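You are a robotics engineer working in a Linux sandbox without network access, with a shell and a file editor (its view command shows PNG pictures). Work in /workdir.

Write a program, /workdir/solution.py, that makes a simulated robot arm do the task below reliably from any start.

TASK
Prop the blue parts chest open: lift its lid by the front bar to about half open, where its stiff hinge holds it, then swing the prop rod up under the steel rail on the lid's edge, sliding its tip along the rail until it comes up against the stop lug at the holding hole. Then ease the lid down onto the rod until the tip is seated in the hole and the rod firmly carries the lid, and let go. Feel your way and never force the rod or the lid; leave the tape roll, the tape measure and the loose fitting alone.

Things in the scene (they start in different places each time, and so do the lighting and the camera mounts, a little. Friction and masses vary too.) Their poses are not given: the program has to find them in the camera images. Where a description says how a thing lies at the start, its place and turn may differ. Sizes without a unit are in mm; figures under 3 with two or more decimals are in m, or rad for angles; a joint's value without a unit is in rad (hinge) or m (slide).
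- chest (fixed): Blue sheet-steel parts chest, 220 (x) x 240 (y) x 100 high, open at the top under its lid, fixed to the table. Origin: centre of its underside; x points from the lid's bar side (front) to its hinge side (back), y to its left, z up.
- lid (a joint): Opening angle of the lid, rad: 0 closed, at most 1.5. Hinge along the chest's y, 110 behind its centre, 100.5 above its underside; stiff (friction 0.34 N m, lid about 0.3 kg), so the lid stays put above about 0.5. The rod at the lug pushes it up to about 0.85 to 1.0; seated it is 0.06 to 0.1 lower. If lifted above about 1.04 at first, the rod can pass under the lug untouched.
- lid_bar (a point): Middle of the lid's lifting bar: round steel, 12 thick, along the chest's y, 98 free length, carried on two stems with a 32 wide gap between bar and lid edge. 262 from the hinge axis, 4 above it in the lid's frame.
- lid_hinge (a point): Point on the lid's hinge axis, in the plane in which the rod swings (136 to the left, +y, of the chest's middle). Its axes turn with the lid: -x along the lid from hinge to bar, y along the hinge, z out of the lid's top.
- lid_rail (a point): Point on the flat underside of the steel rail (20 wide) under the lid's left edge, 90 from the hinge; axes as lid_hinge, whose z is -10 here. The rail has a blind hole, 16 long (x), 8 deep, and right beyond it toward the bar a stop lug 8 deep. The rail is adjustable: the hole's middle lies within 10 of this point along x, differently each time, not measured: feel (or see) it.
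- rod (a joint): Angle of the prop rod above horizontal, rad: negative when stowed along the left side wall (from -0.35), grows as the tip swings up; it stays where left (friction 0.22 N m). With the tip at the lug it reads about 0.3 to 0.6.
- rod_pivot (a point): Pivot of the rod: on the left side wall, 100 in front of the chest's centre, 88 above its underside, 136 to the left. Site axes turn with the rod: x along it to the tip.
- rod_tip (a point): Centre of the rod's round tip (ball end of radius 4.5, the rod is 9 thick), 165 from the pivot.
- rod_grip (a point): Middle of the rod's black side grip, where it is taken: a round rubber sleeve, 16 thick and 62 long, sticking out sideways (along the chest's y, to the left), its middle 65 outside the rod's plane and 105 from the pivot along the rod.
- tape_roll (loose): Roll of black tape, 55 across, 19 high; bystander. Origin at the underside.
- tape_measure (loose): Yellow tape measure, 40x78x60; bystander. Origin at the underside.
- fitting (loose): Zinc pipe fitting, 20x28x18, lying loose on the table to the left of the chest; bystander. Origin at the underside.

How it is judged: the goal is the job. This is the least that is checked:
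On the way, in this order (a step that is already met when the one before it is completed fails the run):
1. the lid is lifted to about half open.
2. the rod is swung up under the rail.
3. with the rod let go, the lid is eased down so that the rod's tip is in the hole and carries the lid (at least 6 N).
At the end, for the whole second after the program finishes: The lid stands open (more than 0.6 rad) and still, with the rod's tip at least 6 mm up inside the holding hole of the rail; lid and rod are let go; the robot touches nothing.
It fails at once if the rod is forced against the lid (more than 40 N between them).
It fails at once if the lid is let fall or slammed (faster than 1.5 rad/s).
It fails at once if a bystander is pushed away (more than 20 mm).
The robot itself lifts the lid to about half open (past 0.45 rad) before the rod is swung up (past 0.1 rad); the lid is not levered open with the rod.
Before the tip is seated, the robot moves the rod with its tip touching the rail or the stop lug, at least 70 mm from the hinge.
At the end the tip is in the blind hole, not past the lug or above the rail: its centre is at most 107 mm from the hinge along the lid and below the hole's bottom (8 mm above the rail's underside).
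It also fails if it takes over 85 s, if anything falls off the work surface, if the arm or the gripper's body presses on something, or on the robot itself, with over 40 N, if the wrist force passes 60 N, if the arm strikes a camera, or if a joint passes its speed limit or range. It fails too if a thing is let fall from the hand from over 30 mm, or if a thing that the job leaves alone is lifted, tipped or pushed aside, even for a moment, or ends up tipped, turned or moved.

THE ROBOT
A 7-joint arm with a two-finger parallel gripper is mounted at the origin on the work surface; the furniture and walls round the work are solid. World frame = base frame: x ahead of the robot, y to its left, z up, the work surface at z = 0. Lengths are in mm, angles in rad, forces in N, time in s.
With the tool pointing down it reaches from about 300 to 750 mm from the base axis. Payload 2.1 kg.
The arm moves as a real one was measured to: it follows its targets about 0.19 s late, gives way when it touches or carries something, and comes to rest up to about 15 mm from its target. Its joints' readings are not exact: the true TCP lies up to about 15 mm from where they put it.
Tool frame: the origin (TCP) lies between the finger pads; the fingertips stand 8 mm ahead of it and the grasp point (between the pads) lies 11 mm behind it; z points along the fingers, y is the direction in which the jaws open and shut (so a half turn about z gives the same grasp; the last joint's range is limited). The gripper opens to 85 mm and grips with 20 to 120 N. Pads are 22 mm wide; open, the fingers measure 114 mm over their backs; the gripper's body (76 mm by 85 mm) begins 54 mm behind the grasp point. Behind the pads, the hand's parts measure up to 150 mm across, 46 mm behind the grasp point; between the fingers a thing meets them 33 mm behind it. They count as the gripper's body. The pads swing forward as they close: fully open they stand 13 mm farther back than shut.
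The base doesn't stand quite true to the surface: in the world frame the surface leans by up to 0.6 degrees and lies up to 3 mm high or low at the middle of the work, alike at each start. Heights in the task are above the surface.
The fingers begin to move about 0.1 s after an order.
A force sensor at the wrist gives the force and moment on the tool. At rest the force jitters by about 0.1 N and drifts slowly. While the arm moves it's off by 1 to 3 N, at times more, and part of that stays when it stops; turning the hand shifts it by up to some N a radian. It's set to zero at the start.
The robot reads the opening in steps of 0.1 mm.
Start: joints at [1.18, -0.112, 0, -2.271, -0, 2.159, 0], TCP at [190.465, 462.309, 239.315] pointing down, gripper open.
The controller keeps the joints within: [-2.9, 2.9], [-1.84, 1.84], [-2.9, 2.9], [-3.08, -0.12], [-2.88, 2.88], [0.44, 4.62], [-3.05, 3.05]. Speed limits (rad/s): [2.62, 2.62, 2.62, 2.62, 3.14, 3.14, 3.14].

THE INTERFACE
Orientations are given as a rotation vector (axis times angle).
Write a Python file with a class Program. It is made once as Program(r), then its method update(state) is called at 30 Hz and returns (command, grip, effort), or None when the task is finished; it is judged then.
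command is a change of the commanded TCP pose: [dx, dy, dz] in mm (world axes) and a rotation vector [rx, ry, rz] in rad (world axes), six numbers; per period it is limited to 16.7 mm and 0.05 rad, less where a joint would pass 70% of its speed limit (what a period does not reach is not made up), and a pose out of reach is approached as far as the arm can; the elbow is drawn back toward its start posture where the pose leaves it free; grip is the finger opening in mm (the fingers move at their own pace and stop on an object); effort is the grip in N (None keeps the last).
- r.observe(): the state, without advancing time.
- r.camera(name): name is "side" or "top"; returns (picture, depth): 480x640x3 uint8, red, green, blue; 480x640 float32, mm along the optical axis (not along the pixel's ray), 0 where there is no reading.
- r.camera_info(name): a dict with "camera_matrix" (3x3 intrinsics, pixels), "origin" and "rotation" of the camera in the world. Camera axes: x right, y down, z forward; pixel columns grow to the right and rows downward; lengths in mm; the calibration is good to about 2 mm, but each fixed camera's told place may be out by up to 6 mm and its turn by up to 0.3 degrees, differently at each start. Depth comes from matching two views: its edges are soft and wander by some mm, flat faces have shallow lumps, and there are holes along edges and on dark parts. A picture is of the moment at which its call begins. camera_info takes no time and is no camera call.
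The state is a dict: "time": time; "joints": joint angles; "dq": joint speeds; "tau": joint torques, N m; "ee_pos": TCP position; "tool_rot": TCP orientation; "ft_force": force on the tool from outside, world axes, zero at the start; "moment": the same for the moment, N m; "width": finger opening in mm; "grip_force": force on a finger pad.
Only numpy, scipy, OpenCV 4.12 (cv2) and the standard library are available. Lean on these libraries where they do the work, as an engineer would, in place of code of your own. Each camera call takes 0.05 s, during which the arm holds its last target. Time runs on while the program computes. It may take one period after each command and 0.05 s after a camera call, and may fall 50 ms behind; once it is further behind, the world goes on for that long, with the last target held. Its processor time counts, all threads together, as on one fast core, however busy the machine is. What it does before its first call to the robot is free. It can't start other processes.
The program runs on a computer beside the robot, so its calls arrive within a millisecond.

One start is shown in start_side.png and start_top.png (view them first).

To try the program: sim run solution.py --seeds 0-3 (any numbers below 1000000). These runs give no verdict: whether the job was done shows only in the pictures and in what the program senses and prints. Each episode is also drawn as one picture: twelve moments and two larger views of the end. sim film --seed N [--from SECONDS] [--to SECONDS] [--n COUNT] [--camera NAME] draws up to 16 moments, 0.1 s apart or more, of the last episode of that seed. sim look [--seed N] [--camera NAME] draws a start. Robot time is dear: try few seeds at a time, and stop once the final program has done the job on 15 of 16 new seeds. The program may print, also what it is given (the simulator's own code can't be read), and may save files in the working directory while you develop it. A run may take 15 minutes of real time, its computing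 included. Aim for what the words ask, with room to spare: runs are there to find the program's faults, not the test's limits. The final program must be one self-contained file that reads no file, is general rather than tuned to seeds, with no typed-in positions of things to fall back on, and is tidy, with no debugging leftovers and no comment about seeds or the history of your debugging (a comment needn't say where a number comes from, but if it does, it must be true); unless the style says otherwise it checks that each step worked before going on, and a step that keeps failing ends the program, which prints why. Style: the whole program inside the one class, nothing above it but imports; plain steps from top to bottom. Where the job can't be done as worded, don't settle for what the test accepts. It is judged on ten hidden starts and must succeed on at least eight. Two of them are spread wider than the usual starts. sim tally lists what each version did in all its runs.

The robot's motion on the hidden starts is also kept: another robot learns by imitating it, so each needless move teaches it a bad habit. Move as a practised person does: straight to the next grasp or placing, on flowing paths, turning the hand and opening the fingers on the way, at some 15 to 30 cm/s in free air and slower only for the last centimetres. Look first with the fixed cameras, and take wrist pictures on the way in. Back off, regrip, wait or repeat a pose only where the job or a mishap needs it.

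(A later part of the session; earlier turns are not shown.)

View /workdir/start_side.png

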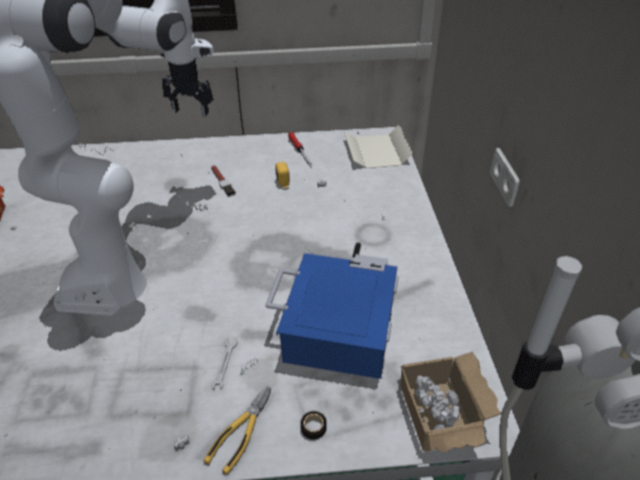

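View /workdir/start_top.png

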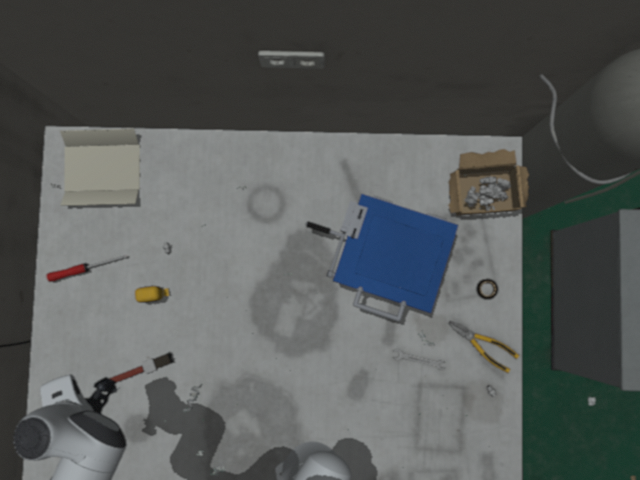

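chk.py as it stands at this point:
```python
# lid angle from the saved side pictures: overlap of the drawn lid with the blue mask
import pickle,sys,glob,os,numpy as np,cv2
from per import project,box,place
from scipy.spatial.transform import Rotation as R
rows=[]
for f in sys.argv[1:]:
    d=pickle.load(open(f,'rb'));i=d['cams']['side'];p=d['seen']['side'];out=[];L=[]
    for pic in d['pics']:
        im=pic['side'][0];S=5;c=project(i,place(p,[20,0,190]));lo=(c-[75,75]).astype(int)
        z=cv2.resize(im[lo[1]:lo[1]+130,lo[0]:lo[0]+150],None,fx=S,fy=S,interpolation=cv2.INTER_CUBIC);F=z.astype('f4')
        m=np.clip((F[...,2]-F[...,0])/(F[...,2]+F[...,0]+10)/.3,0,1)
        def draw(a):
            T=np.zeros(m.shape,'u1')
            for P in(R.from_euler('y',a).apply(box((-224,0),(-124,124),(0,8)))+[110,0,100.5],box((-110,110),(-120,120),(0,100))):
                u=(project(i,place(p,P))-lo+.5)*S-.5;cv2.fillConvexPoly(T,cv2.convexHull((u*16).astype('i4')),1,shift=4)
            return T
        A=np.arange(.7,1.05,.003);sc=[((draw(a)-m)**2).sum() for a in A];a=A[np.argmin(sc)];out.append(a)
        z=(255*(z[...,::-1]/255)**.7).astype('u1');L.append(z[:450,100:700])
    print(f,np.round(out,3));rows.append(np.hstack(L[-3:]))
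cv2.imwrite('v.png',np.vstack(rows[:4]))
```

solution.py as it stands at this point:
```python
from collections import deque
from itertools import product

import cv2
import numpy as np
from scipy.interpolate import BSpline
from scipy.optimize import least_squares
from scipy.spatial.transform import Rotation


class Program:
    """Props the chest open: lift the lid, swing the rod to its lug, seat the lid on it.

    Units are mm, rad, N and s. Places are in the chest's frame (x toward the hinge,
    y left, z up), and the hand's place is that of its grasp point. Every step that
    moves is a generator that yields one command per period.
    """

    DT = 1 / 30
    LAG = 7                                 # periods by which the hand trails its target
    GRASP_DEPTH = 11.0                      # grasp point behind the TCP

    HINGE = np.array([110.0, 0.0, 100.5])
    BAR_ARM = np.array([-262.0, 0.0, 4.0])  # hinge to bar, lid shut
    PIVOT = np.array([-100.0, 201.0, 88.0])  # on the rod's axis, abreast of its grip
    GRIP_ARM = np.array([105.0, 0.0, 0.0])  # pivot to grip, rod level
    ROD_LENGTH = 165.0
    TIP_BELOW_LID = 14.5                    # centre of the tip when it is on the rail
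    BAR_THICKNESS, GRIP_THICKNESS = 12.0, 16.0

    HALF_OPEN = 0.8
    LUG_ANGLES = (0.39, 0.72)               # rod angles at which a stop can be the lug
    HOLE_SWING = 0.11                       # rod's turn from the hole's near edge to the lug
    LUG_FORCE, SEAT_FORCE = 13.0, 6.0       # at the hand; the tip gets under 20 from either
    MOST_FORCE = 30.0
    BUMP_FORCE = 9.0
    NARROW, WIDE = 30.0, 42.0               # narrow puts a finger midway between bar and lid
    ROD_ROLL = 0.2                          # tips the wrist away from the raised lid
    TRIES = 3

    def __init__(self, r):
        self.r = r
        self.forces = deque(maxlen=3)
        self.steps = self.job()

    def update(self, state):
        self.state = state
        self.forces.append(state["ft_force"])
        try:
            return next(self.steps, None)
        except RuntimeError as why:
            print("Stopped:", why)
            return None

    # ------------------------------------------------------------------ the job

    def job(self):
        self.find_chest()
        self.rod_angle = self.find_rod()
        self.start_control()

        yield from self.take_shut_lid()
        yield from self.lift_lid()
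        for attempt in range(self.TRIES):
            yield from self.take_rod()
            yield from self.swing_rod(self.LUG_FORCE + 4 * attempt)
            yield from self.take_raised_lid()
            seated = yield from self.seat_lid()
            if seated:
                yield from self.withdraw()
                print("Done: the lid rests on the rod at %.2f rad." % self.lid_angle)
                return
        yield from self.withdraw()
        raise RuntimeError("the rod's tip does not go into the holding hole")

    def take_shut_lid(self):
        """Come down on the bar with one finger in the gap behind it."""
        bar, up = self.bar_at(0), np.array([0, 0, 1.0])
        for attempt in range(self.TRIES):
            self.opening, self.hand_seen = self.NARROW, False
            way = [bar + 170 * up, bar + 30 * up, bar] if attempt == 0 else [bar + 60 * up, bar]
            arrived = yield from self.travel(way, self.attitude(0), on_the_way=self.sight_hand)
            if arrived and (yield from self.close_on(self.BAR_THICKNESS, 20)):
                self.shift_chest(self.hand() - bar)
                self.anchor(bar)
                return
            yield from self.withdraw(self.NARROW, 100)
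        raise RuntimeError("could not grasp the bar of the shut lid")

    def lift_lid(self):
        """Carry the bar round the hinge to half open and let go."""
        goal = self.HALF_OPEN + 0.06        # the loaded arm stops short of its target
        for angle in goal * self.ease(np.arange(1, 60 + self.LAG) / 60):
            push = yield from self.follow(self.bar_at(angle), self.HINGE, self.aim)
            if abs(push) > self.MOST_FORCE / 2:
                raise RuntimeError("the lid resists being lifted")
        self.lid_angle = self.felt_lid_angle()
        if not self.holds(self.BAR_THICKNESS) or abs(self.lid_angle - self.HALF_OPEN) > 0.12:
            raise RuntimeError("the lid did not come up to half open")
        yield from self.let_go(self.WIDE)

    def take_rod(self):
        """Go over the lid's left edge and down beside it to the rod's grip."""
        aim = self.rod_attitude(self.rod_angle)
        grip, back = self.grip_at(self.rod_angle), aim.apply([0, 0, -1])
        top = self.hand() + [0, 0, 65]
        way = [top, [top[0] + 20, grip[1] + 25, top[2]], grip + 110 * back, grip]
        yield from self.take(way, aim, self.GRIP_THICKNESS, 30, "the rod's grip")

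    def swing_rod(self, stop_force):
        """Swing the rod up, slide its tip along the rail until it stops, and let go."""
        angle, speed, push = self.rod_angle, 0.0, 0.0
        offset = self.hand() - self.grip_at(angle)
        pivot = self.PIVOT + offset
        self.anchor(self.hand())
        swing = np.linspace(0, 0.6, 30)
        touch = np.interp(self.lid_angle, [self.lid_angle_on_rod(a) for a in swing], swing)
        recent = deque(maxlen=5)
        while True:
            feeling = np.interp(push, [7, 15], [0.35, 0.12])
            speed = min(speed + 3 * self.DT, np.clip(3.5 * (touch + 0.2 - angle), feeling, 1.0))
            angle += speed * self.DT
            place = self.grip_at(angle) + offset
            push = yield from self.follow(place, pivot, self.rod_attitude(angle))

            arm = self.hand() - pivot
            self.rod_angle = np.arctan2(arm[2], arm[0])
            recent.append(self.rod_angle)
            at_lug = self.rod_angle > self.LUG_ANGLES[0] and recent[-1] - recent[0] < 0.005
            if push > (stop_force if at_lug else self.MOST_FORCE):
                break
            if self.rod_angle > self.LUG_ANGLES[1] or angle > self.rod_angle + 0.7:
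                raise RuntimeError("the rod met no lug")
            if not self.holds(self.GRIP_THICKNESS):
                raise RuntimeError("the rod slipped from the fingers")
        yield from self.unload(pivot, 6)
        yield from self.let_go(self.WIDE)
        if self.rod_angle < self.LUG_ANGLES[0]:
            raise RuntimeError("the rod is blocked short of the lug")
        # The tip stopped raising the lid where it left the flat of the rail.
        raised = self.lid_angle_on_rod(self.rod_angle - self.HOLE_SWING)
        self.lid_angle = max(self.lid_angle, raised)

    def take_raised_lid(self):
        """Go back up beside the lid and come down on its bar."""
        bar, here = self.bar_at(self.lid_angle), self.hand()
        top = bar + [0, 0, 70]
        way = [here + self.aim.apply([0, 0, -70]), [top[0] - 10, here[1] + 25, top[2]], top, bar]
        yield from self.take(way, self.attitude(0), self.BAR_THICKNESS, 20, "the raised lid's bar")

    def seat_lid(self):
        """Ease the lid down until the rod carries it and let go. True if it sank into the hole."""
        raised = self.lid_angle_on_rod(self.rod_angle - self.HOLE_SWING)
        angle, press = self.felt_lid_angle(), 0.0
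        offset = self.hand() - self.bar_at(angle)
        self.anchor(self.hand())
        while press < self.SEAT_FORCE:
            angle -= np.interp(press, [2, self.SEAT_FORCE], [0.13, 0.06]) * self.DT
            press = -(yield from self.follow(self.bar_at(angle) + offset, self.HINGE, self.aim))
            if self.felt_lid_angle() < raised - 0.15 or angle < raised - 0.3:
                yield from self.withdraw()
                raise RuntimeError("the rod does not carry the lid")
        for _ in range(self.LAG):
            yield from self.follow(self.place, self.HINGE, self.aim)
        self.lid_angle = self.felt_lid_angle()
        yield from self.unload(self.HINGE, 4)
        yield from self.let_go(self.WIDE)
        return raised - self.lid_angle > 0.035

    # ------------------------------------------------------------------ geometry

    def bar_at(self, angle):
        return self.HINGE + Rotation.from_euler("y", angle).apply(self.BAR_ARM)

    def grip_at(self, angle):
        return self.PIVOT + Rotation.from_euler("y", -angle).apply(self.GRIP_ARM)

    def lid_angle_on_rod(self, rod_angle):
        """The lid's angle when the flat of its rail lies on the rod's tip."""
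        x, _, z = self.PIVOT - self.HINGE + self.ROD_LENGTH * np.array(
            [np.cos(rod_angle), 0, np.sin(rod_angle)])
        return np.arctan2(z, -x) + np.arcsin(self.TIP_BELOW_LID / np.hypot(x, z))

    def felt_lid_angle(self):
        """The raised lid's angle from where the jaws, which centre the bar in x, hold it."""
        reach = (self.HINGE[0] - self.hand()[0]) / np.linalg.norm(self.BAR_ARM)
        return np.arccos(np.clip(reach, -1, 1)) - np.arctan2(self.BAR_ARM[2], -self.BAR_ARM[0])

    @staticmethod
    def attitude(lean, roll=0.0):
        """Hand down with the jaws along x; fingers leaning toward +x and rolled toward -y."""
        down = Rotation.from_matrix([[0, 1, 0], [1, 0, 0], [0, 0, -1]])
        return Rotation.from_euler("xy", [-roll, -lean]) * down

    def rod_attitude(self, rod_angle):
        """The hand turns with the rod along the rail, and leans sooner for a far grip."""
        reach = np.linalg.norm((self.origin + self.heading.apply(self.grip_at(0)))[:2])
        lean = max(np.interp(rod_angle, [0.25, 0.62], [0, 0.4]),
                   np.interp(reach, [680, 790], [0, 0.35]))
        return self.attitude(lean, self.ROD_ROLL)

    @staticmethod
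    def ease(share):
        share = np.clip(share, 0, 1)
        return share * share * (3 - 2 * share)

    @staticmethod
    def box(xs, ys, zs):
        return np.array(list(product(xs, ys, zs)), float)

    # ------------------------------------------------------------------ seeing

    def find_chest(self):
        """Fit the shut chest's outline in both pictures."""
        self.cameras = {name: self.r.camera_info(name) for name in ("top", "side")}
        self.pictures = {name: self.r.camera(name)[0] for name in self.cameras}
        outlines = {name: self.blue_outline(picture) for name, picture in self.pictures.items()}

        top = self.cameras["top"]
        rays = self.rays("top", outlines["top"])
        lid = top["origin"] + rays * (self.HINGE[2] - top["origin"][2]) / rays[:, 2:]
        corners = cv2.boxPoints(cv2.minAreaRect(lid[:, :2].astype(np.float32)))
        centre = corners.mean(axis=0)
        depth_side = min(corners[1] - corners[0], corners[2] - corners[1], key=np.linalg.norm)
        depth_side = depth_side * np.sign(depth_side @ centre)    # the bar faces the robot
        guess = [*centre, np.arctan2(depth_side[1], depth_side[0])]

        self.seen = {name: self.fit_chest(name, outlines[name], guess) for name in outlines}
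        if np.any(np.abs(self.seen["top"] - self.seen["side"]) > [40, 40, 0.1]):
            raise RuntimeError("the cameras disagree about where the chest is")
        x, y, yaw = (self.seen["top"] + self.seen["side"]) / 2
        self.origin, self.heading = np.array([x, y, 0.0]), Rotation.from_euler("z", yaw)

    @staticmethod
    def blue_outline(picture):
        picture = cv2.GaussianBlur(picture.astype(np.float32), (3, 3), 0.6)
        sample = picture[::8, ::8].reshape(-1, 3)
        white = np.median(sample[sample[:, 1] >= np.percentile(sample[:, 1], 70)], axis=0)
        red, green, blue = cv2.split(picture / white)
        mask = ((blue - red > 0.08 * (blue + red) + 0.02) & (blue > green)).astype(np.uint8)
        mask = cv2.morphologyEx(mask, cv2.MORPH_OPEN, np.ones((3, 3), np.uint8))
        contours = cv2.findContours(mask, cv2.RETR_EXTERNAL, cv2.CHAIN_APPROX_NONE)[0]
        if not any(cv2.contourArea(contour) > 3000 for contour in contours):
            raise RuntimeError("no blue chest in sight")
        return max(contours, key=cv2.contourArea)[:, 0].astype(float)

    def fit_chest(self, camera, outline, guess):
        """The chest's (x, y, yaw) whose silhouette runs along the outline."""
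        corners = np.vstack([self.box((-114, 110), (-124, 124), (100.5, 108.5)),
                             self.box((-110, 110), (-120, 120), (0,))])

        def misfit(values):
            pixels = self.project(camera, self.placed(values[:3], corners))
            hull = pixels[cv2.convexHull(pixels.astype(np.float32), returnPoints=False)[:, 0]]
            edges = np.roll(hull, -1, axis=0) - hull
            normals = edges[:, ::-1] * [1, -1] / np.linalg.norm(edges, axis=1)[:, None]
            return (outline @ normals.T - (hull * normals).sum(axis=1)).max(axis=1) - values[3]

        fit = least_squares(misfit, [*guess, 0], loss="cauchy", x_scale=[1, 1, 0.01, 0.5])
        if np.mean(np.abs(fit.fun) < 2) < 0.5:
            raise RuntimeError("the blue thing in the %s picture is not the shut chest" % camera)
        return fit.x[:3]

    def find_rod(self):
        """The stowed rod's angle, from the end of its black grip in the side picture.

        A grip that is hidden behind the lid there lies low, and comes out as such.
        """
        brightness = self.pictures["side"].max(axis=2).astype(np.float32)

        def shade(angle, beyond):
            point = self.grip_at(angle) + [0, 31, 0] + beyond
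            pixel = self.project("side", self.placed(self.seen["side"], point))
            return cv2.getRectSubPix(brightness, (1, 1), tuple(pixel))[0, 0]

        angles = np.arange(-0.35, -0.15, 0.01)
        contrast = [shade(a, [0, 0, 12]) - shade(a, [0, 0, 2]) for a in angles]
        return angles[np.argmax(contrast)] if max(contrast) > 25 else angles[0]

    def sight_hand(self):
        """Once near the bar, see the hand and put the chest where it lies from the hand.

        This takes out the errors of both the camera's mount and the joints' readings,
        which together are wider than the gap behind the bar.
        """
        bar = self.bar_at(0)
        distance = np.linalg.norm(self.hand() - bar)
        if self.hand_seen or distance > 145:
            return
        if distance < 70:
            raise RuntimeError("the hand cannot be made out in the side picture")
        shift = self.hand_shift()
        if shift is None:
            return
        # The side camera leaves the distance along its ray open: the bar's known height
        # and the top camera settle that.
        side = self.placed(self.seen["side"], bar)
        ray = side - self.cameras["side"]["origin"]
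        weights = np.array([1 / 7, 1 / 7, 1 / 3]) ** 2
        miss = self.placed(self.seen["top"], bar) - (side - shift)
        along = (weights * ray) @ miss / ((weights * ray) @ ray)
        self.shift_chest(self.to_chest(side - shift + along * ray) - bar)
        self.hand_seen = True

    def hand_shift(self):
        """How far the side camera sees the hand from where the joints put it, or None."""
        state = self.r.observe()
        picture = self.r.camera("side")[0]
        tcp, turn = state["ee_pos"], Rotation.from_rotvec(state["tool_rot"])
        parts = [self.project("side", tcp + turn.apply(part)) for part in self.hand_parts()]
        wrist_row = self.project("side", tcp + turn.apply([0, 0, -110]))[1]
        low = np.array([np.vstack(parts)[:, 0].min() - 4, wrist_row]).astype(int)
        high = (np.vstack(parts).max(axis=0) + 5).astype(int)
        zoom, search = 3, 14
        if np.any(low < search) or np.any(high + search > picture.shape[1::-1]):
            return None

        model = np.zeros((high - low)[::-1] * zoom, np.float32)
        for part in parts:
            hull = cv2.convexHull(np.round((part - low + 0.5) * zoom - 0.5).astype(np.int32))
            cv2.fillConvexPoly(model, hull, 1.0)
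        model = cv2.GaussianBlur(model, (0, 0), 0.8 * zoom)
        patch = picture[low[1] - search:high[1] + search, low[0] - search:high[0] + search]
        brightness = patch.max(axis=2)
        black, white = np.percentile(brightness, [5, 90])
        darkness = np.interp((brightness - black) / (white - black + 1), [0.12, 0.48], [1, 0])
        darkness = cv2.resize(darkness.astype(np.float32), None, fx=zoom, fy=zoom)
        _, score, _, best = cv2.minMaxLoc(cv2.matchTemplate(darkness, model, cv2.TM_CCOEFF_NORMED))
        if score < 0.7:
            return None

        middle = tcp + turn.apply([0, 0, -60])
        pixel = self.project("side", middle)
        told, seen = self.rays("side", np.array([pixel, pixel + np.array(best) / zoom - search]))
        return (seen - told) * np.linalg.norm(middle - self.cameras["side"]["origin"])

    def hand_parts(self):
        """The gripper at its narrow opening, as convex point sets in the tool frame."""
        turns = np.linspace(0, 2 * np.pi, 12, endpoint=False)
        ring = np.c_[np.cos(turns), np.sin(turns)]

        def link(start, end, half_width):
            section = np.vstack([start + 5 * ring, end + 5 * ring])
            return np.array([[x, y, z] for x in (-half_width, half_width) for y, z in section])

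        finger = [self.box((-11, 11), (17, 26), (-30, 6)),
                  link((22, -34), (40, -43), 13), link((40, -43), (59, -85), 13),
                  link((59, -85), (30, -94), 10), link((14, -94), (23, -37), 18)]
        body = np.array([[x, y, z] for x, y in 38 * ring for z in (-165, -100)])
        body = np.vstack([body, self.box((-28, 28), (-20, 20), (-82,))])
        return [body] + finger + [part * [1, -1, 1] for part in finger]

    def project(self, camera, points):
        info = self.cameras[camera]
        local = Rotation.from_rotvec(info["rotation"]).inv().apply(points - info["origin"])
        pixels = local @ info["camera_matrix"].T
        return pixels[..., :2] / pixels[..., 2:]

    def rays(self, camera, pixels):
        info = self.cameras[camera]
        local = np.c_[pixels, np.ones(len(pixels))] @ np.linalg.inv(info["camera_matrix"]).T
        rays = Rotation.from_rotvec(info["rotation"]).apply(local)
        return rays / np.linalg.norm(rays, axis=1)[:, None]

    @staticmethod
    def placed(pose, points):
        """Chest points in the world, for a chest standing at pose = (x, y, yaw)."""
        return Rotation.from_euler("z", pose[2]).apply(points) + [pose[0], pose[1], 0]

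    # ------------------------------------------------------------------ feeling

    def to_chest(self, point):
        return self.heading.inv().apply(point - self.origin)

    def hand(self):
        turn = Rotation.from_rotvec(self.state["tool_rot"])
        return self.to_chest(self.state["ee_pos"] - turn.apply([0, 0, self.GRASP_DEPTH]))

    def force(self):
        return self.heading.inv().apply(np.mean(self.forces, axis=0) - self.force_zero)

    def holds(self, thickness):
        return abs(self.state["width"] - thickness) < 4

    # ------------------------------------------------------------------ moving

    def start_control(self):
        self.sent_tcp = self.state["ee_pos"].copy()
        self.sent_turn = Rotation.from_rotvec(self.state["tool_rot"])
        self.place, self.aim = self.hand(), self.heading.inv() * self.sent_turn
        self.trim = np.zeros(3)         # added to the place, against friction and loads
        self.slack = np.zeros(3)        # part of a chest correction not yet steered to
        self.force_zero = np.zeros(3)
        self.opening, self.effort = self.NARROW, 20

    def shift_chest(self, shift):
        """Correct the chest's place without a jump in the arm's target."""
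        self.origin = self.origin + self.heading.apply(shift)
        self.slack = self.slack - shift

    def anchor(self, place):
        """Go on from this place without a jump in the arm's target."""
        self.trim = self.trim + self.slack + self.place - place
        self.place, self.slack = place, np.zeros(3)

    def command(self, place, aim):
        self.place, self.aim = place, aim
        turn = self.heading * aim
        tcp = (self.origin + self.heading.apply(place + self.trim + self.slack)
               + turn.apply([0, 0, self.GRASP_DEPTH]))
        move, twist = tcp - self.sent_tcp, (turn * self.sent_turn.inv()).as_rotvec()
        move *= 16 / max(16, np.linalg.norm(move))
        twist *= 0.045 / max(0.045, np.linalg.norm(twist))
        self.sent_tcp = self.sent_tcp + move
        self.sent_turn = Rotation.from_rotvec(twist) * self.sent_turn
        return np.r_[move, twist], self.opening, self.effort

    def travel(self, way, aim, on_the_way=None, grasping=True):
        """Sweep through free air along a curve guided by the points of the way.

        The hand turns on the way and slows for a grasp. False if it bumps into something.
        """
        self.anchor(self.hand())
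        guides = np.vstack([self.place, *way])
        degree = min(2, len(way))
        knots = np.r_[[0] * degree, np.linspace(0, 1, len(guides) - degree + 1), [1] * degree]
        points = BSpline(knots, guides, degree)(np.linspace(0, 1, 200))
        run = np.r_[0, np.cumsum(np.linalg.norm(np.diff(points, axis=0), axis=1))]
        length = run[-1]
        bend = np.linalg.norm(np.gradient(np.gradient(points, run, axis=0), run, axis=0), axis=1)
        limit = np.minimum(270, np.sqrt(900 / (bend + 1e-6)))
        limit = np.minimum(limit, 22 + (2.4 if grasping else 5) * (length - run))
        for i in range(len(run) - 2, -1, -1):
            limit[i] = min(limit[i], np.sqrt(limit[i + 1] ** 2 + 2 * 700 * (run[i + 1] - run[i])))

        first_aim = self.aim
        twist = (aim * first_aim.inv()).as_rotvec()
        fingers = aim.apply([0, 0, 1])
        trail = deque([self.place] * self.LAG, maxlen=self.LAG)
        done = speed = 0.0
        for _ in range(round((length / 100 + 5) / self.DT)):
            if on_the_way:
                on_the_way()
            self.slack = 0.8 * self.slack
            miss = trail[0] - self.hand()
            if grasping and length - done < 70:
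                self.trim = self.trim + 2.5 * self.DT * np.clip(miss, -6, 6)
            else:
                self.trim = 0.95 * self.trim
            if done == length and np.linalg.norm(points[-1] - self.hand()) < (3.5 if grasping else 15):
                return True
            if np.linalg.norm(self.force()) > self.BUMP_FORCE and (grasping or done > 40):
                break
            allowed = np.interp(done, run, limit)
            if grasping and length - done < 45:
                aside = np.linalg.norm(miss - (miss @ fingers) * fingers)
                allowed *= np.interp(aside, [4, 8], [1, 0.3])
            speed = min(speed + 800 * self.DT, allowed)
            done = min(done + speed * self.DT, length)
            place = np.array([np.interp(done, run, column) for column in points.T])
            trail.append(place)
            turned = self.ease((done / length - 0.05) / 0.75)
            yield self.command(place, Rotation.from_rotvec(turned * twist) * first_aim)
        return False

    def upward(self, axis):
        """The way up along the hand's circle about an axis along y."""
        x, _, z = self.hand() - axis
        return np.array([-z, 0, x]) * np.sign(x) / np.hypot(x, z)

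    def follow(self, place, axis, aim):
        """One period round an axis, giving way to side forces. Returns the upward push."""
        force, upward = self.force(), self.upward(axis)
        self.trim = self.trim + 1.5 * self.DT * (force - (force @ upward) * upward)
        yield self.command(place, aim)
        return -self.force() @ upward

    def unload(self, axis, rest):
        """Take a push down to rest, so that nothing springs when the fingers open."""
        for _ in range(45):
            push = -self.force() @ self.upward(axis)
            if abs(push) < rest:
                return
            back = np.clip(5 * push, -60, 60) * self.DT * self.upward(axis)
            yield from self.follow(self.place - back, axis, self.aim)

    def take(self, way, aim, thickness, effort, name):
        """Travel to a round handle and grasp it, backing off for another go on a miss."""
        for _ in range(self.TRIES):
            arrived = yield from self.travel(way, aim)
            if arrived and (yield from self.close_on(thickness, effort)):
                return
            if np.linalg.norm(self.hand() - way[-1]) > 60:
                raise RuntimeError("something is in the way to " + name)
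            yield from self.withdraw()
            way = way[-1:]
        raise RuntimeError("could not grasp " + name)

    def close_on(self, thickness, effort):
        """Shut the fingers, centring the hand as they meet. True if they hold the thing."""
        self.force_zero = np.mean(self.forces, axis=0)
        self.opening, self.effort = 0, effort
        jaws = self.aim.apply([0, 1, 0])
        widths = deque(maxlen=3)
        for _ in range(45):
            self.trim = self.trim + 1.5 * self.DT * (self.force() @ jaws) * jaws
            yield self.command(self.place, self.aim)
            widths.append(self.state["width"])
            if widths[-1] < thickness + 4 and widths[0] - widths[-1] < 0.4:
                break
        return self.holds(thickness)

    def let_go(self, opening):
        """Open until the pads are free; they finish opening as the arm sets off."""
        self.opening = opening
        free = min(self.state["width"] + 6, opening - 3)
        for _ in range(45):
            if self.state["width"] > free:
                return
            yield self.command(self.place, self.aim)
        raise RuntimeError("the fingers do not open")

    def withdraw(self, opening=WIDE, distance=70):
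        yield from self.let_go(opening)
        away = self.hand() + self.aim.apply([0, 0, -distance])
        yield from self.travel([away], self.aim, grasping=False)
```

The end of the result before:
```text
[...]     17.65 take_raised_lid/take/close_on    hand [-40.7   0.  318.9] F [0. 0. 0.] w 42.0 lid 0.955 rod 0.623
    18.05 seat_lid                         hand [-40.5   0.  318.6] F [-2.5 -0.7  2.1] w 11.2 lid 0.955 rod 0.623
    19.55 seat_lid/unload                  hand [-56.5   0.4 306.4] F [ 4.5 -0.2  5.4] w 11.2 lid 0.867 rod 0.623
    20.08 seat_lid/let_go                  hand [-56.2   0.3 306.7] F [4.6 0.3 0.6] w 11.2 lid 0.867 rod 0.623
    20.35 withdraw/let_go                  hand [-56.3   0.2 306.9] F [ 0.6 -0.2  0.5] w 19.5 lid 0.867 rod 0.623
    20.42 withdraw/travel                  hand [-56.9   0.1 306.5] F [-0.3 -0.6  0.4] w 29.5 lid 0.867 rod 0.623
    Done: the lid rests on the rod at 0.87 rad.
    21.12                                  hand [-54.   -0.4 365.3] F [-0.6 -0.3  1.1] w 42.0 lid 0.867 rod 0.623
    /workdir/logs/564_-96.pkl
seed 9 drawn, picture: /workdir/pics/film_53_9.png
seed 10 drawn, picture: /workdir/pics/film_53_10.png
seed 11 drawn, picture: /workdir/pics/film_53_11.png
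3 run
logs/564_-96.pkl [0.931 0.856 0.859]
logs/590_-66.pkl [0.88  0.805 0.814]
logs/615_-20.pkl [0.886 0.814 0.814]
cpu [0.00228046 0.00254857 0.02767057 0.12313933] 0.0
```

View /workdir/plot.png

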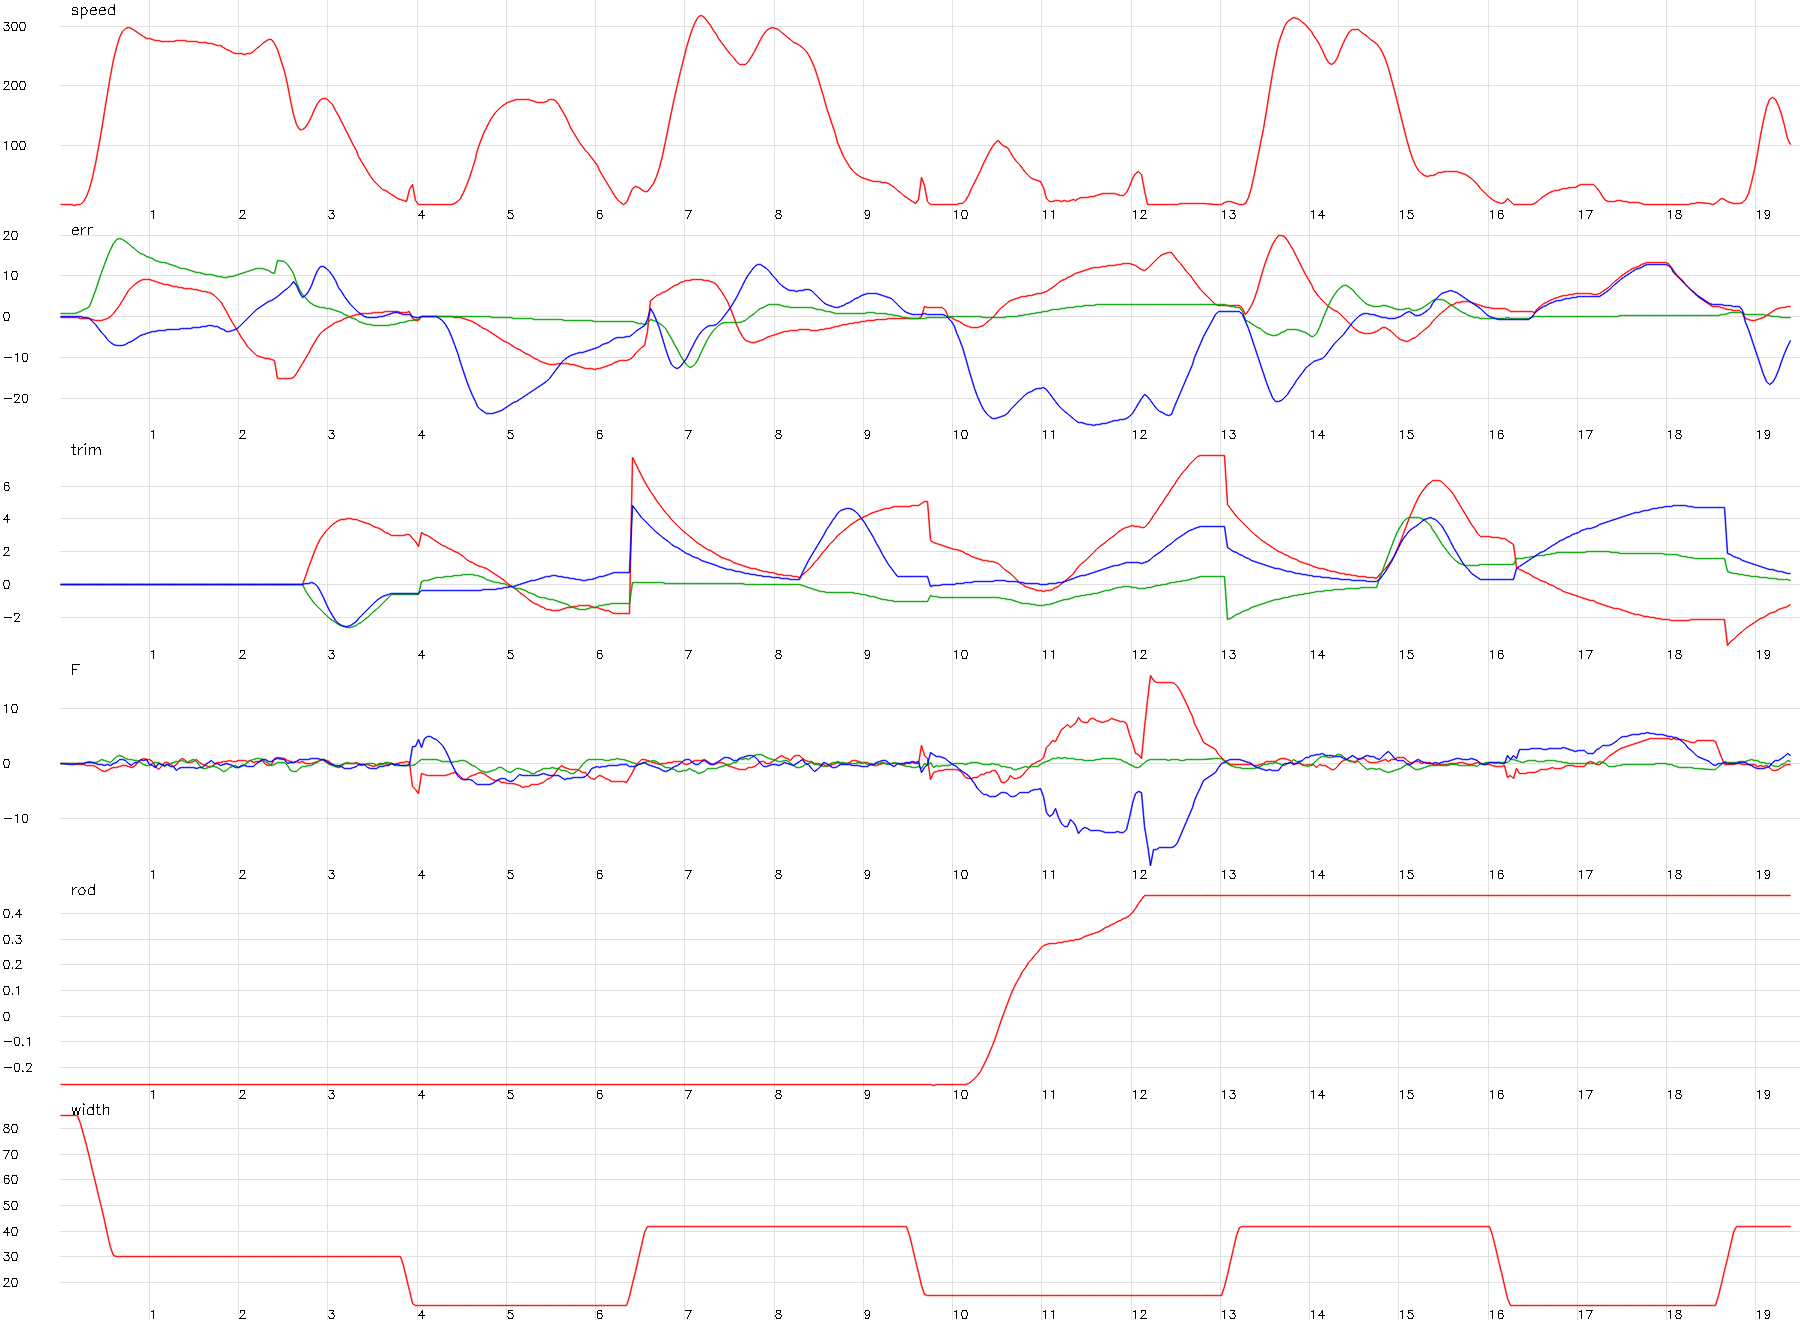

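```bash
cd /workdir; python3 - <<'E'
s=open('/workdir/solution.py').read()
def rep(a,b):
    global s
    assert s.count(a)==1,a
    s=s.replace(a,b)
rep("""            if push > (stop_force if at_lug else self.MOST_FORCE):
""","""            near_rail = self.rod_angle > touch - 0.15
            if push > (self.MOST_FORCE if near_rail and not at_lug else stop_force):
""")
rep("LUG_FORCE, SEAT_FORCE = 13.0, 6.0       # at the hand; the tip gets under 20 from either","LUG_FORCE, SEAT_FORCE = 14.0, 6.0       # at the hand; the tip gets under 20 from either")
rep("""    MOST_FORCE = 30.0
    BUMP_FORCE = 9.0
""","""    LIFT_LIMIT, SLIDE_LIMIT = 15.0, 30.0    # more than this at the hand means a jam
    BUMP_FORCE = 9.0                        # more than this in free air means a collision
""")
rep("self.MOST_FORCE / 2","self.LIFT_LIMIT")
rep("self.MOST_FORCE if","self.SLIDE_LIMIT if")
rep("""            seated = yield from self.seat_lid()
            if seated:
                yield from self.withdraw()
                print("Done: the lid rests on the rod at %.2f rad." % self.lid_angle)
                return
        yield from self.withdraw()
        raise RuntimeError("the rod's tip does not go into the holding hole")
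""","""            seated = yield from self.seat_lid()
            if seated:
                break
        yield from self.withdraw()
        if not seated:
            raise RuntimeError("the rod's tip does not go into the holding hole")
        print("Done: the lid rests on the rod at %.2f rad." % self.lid_angle)
""")
rep("""        touch = np.interp(self.lid_angle""","""        # Brisk up to the angle at which the tip touches the rail, then by feel.
        touch = np.interp(self.lid_angle""")
rep("""        swing = np.linspace(0, 0.6, 30)
        # Brisk up to the angle at which the tip touches the rail, then by feel.
""","""        # Brisk up to the angle at which the tip touches the rail, then by feel.
        swing = np.linspace(0, 0.6, 30)
""")
open('/workdir/solution.py','w').write(s)
rep("self.shift_chest(self.to_chest(side - shift + along * ray) - bar)","self.shift_chest(self.to_chest(side - shift + along * ray) - bar + [0 if hasattr(self,'inj') else 15,0,0]); self.inj=1")
rep("            if push > (self.SLIDE","            if stop_force<15 and self.rod_angle>0.39: break\n            if push > (self.SLIDE")
open('/workdir/fault.py','w').write(s+open('/workdir/hook.py').read())
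E
rm logs/*; sim run fault.py --seeds 7; python3 chk.py logs/*
```

```text
seed 7: ran (33.07 s)
  peaks (forces smoothed over 0.04 s; joint_speed as a share of its limit): {'wrist_N': 19.09, 'joint_speed': 0.26}
  printed:
    chest [571.99  28.02  -0.15] [565.89  30.47  -0.16] rod -0.27
     0.00 take_shut_lid/travel             hand [-440.5  369.5  248.3] F [0. 0. 0.] w 85.3 lid 0.000 rod -0.270
    hand shift [-10.    1.    2.5] at [-182.   32.  238.]
    chest shift [22.3 -1.2 -0.2]
     2.98 take_shut_lid/withdraw/travel    hand [-152.4   -1.6  130.2] F [-5.3 -2.5 12.2] w 30.0 lid 0.000 rod -0.270
    hand shift [-9.2  0.6  0.9] at [-146.    3.  220.]
    chest shift [-16.1   1.7   0.4]
     3.88 take_shut_lid/travel             hand [-129.6    1.7  219.9] F [-0.5  0.   1.2] w 30.0 lid 0.000 rod -0.270
     5.50 take_shut_lid/close_on           hand [-152.8    0.   107. ] F [0. 0. 0.] w 30.0 lid 0.000 rod -0.270
    chest shift [ 1.1 -0.  -0.3]
     5.83 lift_lid                         hand [-152.    -0.   104.5] F [-3.7 -1.   4.6] w 11.2 lid 0.000 rod -0.270
     8.03 lift_lid/let_go                  hand [-67.7  -2.6 297. ] F [-3.8 -0.7  0.5] w 11.1 lid 0.810 rod -0.270
     8.20 take_rod/take/travel             hand [-66.6  -2.6 297.9] F [-1.9 -0.5 -0.6] w 19.5 lid 0.810 rod -0.270
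    11.17 take_rod/take/close_on           hand [  1.7 201.   63.3] F [0. 0. 0.] w 42.0 lid 0.810 rod -0.270
    11.53 swing_rod                        hand [  3.1 200.7  60.5] F [-0.8 -0.4  1.5] w 15.0 lid 0.810 rod -0.270
    13.87 swing_rod/unload                 hand [ -2.2 203.6 128.3] F [  7.3   0.9 -11.5] w 14.9 lid 0.810 rod 0.394
    14.43 swing_rod/let_go                 hand [ -2.8 203.4 129.5] F [ 3.2  1.1 -4.4] w 14.9 lid 0.810 rod 0.394
    14.70 take_raised_lid/take/travel      hand [ -2.7 203.3 129.4] F [ 0.6  0.2 -0.6] w 23.3 lid 0.816 rod 0.394
    17.60 take_raised_lid/take/close_on    hand [-65.8  -0.2 297.3] F [0. 0. 0.] w 42.0 lid 0.816 rod 0.394
    18.00 seat_lid                         hand [-54.6  -0.4 295.2] F [4.1 0.4 2.2] w 11.3 lid 0.816 rod 0.394
    18.67 seat_lid/unload                  hand [-54.8  -0.4 295. ] F [ 6.1 -0.3  3. ] w 11.3 lid 0.875 rod 0.394
    19.17 seat_lid/let_go                  hand [-54.6  -0.4 295.1] F [ 4.5 -0.1  0.6] w 11.3 lid 0.875 rod 0.394
    19.43 take_rod/take/travel             hand [-54.8  -0.5 295.2] F [ 0.1 -0.7 -0. ] w 19.7 lid 0.875 rod 0.394
    22.20 take_rod/take/close_on           hand [ -3.1 201.5 131.3] F [0. 0. 0.] w 42.0 lid 0.875 rod 0.394
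    22.57 swing_rod                        hand [ -1.3 200.9 128.7] F [-0.7  0.2 -0.2] w 15.0 lid 0.875 rod 0.394
    24.50 swing_rod/unload                 hand [-13.  202.9 150. ] F [ 13.4   2.4 -13.7] w 14.8 lid 0.875 rod 0.625
    25.03 swing_rod/let_go                 hand [-12.7 202.8 149.5] F [ 5.3  1.5 -3.1] w 14.8 lid 0.875 rod 0.625
    25.30 take_raised_lid/take/travel      hand [-12.6 202.7 149.1] F [ 0.7 -0.2  0. ] w 23.2 lid 0.955 rod 0.625
    28.17 take_raised_lid/take/close_on    hand [-40.7  -0.7 318.8] F [0. 0. 0.] w 42.0 lid 0.955 rod 0.625
    28.57 seat_lid                         hand [-40.4  -0.6 318.6] F [0.4 0.5 0.2] w 11.2 lid 0.955 rod 0.625
    30.07 seat_lid/unload                  hand [-55.8  -0.2 306.9] F [5.4 0.1 5. ] w 11.2 lid 0.870 rod 0.625
    30.63 seat_lid/let_go                  hand [-55.4  -0.2 307.4] F [4.4 1.2 0.5] w 11.2 lid 0.870 rod 0.625
    30.90 withdraw/let_go                  hand [-55.3  -0.2 307.4] F [0.8 0.5 0.2] w 19.5 lid 0.870 rod 0.625
    30.97 withdraw/travel                  hand [-55.7  -0.  307.1] F [ 0.3  0.3 -0.2] w 29.5 lid 0.870 rod 0.625
    Done: the lid rests on the rod at 0.87 rad.
    31.67                                  hand [-52.1  -0.3 365.8] F [ 0.1 -0.3  0.8] w 42.0 lid 0.870 rod 0.625
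    /workdir/logs/571_28.pkl
seed 7 drawn, picture: /workdir/pics/film_54_7.png
1 run
logs/571_28.pkl [0.874 0.85  0.916 0.844 0.85 ]
```

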